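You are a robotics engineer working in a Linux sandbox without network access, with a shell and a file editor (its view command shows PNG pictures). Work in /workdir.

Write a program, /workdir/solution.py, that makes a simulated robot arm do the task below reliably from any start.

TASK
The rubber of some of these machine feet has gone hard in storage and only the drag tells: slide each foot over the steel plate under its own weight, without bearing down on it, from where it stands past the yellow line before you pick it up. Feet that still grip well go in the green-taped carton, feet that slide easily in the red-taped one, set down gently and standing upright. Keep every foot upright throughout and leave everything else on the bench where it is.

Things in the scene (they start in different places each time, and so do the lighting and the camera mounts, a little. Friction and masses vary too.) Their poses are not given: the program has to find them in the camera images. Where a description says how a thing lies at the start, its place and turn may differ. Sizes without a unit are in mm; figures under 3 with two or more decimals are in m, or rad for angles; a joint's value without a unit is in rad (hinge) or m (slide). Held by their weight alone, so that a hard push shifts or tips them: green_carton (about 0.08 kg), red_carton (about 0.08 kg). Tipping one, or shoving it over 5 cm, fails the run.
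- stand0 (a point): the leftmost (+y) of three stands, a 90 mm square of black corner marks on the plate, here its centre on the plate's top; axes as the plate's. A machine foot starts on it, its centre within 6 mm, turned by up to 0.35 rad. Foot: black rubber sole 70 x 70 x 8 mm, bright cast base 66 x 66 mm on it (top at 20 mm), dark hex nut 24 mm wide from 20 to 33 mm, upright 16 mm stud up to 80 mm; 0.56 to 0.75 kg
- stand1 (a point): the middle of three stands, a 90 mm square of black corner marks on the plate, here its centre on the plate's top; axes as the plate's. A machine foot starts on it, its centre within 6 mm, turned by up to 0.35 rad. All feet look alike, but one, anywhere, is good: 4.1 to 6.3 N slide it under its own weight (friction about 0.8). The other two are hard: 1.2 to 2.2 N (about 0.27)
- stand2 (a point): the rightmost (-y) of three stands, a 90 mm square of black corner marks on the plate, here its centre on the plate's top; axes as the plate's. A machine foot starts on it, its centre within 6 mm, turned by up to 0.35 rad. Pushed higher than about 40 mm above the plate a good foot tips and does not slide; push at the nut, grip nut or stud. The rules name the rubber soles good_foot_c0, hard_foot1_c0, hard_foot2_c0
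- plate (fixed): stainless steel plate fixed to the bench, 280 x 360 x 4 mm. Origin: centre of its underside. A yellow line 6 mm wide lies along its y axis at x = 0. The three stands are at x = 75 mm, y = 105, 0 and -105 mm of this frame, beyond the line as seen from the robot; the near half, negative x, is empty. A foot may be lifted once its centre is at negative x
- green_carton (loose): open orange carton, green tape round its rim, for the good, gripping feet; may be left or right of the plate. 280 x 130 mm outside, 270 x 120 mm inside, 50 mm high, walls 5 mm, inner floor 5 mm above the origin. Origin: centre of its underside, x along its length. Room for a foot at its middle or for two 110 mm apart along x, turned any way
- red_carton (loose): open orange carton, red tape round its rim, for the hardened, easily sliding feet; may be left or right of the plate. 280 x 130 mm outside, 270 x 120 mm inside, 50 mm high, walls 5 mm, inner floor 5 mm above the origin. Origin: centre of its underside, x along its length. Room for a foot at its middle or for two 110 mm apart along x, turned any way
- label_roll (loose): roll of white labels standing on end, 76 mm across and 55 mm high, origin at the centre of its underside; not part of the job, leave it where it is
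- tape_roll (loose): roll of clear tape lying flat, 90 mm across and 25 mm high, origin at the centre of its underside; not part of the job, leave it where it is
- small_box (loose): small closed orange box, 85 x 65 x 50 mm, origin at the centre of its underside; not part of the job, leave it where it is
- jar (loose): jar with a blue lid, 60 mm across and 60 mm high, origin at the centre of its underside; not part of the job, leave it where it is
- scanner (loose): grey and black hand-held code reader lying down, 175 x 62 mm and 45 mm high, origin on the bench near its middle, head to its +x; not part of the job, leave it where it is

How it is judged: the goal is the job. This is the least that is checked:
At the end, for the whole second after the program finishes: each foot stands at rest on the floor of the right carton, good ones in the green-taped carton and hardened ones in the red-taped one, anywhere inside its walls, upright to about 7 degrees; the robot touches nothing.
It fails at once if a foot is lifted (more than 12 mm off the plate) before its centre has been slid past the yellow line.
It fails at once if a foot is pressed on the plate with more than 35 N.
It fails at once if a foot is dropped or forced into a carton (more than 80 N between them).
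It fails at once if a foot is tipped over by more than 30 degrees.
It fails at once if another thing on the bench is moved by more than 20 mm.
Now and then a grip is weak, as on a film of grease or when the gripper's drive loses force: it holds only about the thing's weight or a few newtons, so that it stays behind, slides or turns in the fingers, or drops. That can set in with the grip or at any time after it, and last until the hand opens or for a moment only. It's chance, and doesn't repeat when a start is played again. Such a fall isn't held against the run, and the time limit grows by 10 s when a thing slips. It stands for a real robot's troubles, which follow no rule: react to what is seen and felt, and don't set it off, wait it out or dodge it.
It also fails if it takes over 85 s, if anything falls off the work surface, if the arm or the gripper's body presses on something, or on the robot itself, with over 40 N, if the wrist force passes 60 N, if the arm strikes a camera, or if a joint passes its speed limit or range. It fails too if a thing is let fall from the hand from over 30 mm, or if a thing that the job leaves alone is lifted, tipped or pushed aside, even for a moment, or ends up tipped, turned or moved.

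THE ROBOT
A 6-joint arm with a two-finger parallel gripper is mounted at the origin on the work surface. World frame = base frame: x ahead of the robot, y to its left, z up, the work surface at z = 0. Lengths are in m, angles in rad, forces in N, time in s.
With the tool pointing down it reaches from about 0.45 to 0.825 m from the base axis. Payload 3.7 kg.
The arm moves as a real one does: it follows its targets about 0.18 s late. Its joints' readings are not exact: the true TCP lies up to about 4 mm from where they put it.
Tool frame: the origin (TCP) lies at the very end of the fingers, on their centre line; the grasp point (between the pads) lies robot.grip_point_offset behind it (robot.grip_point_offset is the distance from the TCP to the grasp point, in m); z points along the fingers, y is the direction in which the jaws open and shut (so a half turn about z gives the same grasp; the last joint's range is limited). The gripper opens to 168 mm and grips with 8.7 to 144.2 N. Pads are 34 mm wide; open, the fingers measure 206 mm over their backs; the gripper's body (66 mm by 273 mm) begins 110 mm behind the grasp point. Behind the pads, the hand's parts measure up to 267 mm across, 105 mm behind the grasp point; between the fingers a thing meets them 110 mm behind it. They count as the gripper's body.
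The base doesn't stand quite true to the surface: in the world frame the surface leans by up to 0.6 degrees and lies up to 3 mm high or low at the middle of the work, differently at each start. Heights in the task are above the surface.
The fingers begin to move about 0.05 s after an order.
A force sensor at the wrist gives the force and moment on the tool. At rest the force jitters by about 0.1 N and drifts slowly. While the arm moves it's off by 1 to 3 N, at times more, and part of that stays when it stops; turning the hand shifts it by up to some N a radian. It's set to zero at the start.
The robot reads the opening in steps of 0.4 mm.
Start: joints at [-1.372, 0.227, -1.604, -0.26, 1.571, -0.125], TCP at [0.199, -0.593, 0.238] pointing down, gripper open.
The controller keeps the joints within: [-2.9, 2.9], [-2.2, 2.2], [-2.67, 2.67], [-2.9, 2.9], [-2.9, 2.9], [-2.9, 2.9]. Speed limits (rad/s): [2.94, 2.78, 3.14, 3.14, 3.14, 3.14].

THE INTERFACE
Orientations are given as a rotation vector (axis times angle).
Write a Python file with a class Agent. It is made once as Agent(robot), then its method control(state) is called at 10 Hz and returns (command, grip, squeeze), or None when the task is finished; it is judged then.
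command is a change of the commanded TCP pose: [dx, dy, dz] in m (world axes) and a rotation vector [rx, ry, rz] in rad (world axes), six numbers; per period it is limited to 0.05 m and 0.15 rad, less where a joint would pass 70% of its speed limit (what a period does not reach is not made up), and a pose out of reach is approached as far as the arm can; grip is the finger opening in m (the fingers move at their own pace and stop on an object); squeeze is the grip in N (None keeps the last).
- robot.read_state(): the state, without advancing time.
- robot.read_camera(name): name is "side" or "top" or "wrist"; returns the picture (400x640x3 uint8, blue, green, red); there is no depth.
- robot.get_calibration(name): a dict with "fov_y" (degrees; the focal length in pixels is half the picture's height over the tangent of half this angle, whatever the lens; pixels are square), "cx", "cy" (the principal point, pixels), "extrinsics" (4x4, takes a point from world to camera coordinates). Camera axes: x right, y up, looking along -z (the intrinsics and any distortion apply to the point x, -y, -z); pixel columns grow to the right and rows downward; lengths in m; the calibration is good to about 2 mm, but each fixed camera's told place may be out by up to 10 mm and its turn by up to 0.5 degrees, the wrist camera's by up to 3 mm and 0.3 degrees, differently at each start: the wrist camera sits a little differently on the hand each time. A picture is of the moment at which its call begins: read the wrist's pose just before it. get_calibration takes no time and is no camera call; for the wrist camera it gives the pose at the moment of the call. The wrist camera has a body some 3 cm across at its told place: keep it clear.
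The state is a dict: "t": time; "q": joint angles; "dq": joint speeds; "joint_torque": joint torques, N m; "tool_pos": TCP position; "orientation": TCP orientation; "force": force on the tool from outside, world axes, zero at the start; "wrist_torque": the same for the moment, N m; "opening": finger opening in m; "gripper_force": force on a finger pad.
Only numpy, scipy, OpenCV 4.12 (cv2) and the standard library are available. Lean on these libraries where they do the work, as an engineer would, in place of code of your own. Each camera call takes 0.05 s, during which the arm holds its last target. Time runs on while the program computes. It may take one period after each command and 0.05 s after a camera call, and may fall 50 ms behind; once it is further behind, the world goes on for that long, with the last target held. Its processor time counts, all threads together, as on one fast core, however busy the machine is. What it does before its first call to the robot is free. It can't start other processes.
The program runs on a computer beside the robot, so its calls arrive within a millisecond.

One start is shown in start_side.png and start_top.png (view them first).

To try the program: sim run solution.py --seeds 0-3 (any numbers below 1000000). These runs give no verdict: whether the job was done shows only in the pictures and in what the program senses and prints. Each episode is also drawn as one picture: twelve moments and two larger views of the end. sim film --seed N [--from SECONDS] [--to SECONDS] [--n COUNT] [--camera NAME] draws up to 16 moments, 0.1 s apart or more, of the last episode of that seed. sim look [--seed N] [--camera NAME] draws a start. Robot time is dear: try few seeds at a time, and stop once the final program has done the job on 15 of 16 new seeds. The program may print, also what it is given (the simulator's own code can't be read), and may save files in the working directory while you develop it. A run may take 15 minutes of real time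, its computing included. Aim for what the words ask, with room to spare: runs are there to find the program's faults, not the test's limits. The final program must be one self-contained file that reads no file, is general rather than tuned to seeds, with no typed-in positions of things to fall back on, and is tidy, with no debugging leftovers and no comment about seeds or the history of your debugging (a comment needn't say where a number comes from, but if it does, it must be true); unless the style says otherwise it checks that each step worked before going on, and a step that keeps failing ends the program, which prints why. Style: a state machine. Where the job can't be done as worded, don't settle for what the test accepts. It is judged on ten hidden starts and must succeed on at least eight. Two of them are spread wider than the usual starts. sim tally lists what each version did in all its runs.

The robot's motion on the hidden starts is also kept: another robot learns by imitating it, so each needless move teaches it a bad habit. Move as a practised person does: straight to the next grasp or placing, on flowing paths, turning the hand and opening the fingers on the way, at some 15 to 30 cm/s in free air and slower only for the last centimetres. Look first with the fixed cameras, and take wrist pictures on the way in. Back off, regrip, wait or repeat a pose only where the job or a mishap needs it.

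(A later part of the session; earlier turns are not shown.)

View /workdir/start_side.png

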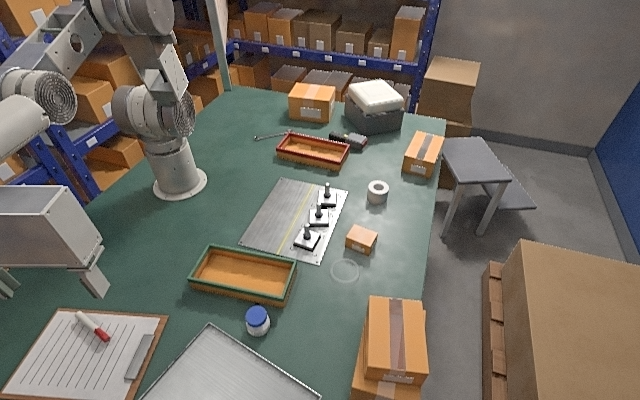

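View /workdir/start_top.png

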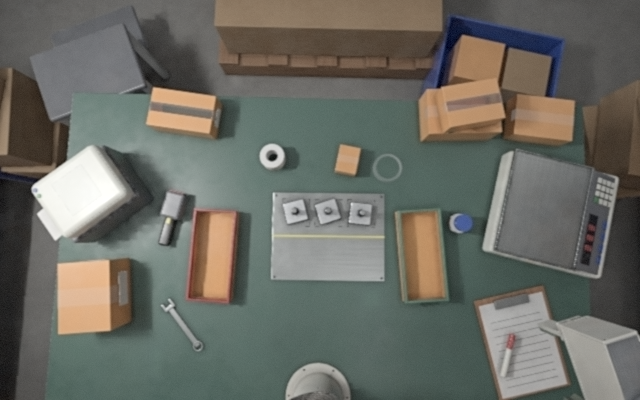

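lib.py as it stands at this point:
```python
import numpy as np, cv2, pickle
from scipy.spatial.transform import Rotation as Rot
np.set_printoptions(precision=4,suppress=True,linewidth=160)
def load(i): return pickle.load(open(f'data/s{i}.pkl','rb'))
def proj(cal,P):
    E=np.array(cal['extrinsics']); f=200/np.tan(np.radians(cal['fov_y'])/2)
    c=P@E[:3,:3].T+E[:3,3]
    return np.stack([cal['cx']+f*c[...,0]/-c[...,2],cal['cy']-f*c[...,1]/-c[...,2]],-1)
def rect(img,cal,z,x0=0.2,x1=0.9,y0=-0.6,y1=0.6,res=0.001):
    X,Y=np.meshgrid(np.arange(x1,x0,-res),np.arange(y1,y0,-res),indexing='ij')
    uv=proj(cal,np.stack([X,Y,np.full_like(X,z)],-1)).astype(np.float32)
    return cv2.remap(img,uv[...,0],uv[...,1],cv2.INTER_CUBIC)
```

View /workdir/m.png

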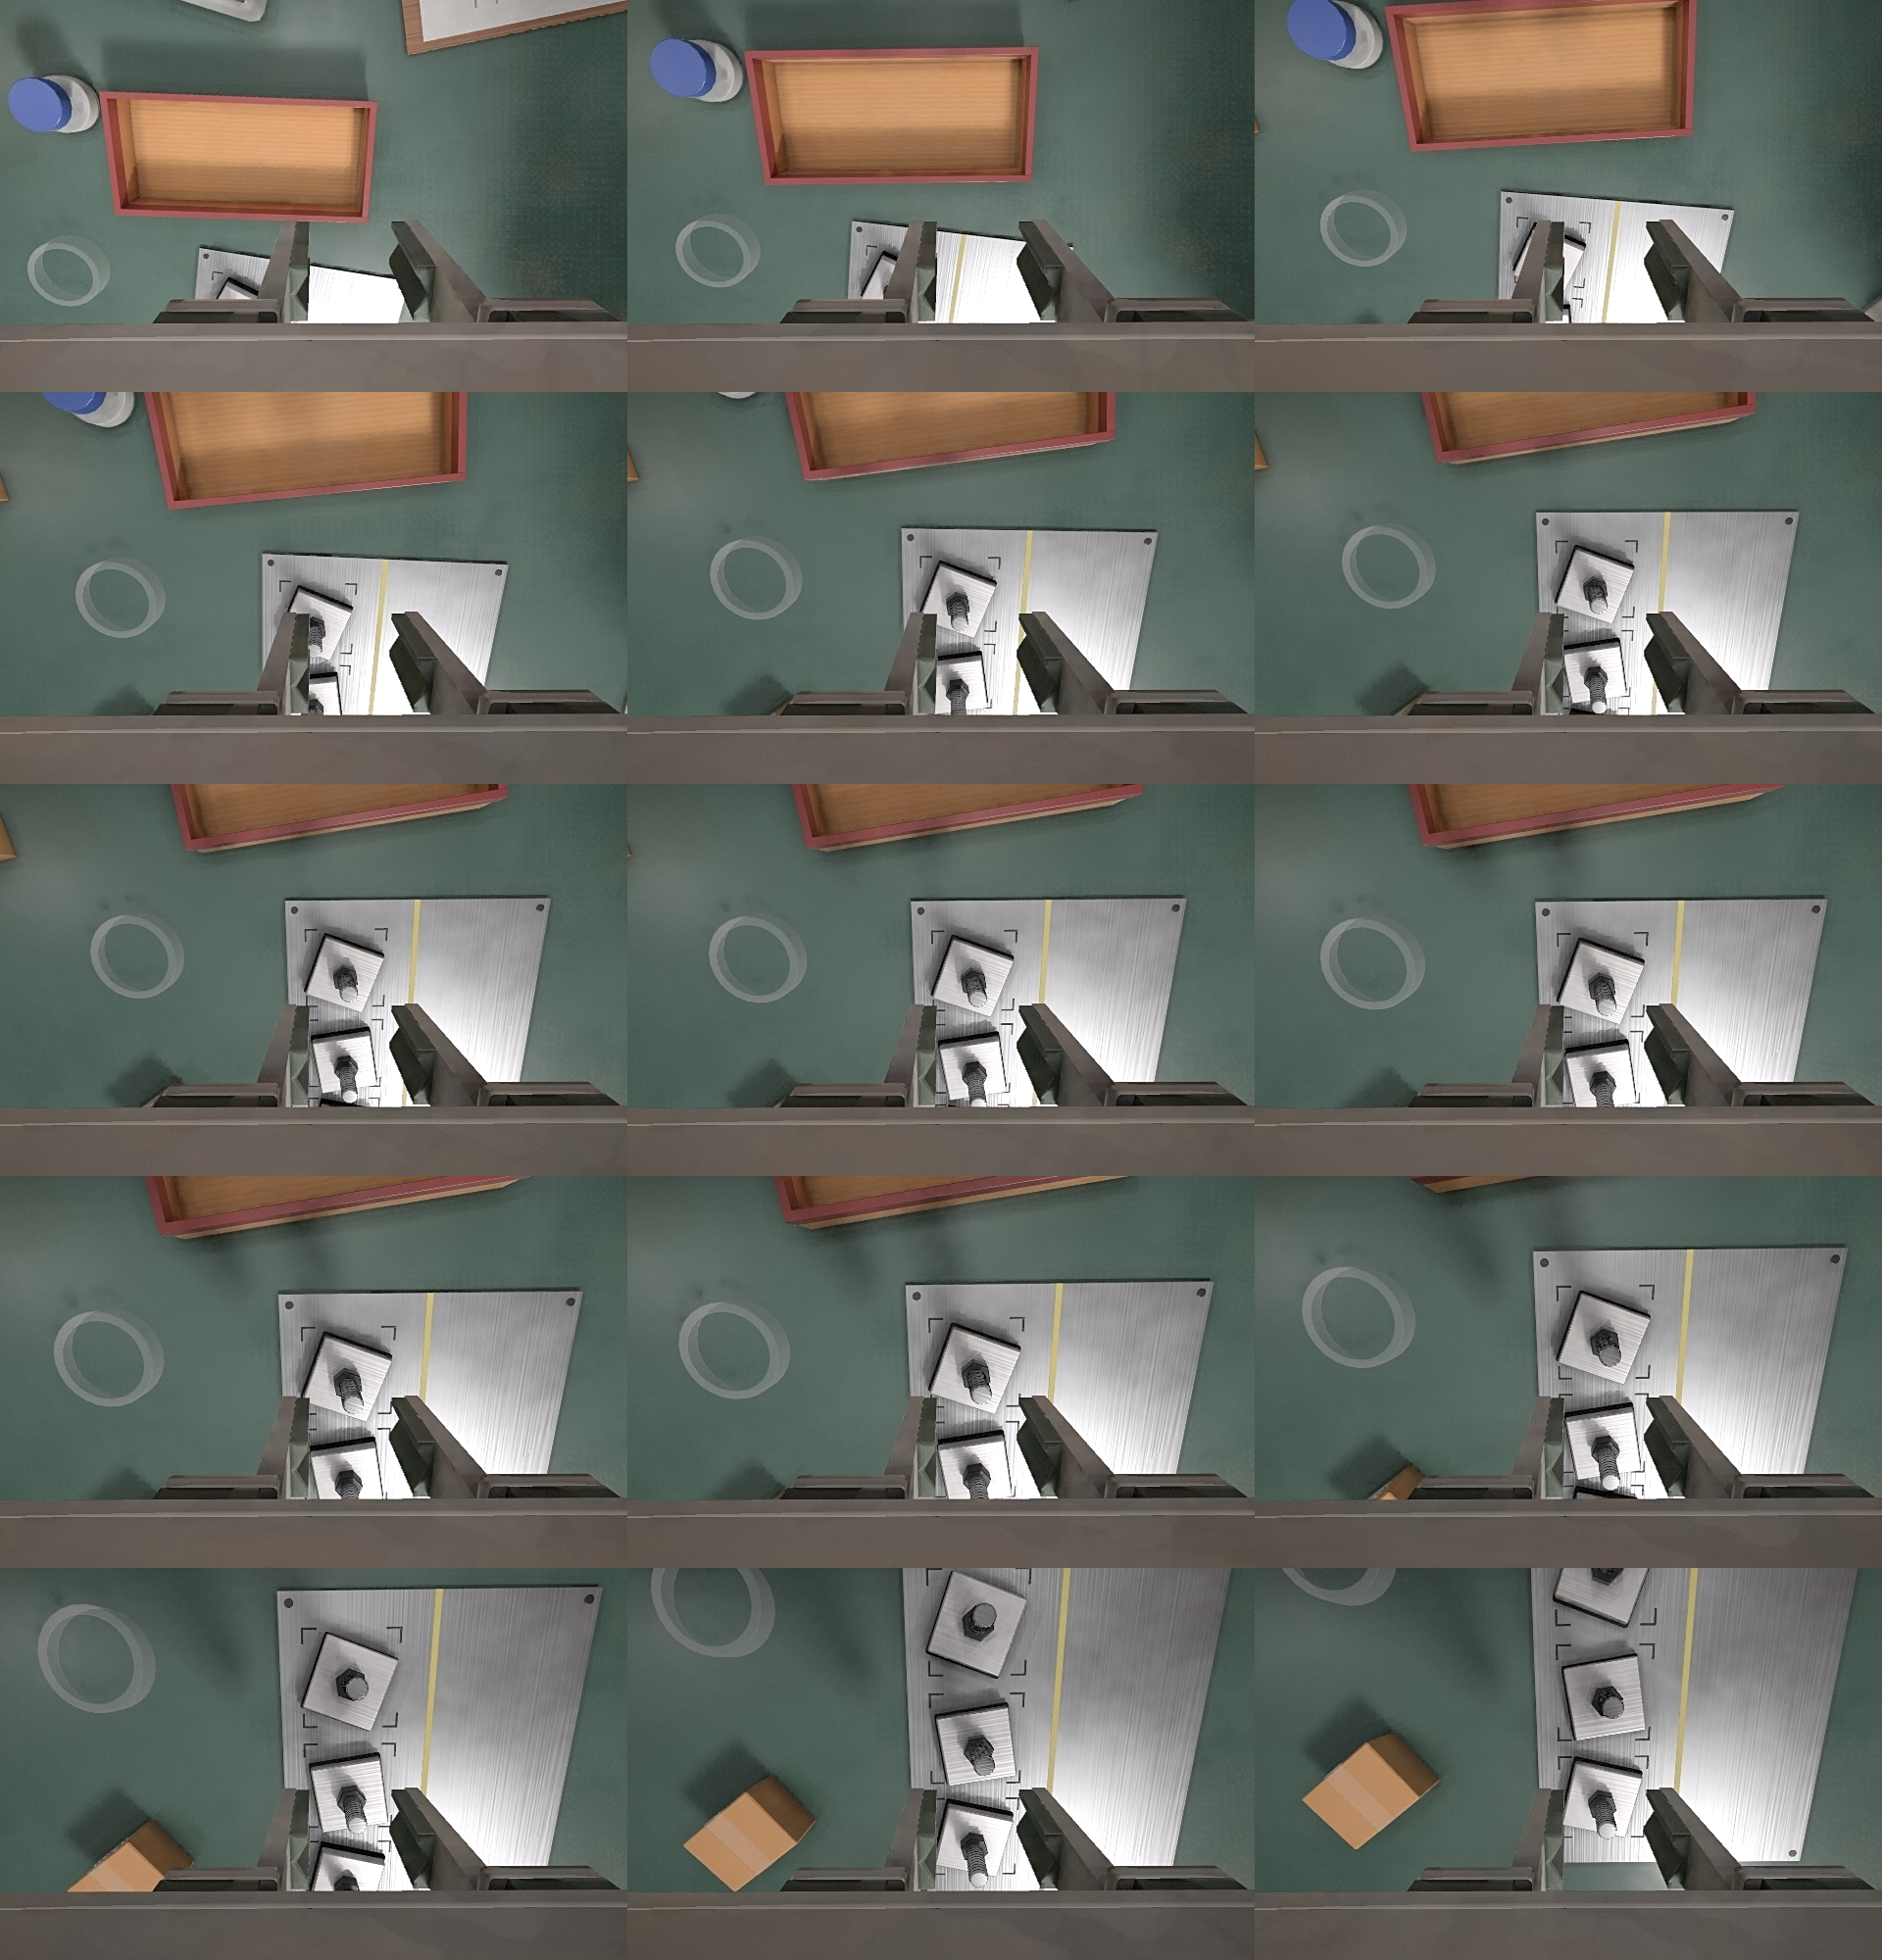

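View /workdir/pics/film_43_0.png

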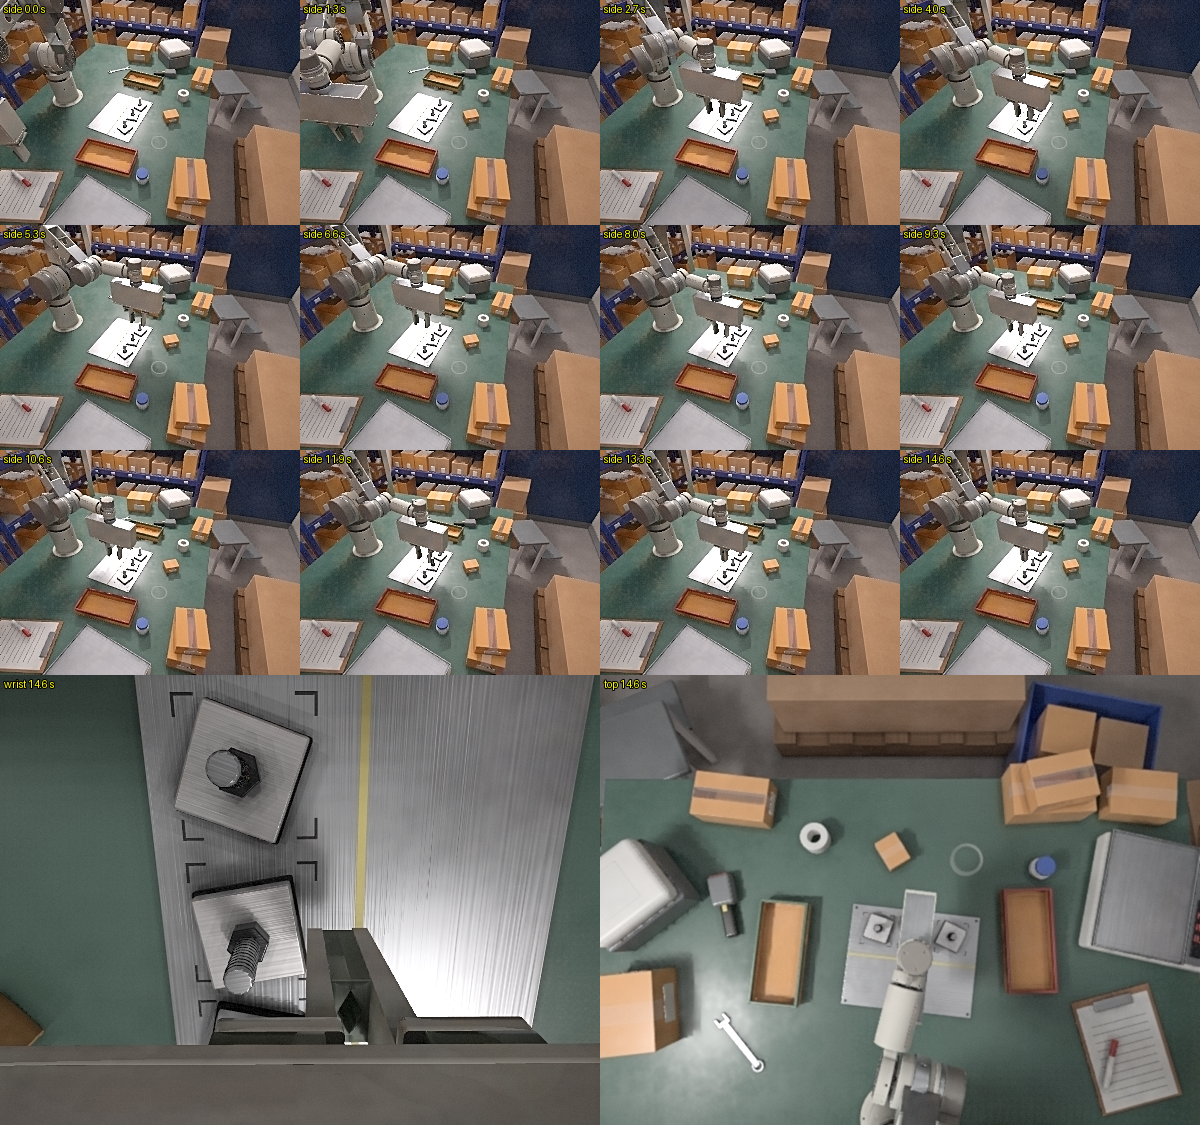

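```bash
cd /workdir; python3 - <<'E'
from lib import *
import glob
fs=sorted(glob.glob('data/p1_*'))
rows=[]
for f in fs:
    d=pickle.load(open(f,'rb'))
    im=[e['pic'][0] for e in d['log'] if 'pic' in e]
    rows.append(np.hstack([cv2.resize(im[k][120:330,260:470],None,fx=3,fy=3,interpolation=cv2.INTER_CUBIC) for k in (7,12,16)]))
cv2.imwrite('m.png',np.vstack(rows))
E
```

View /workdir/m.png

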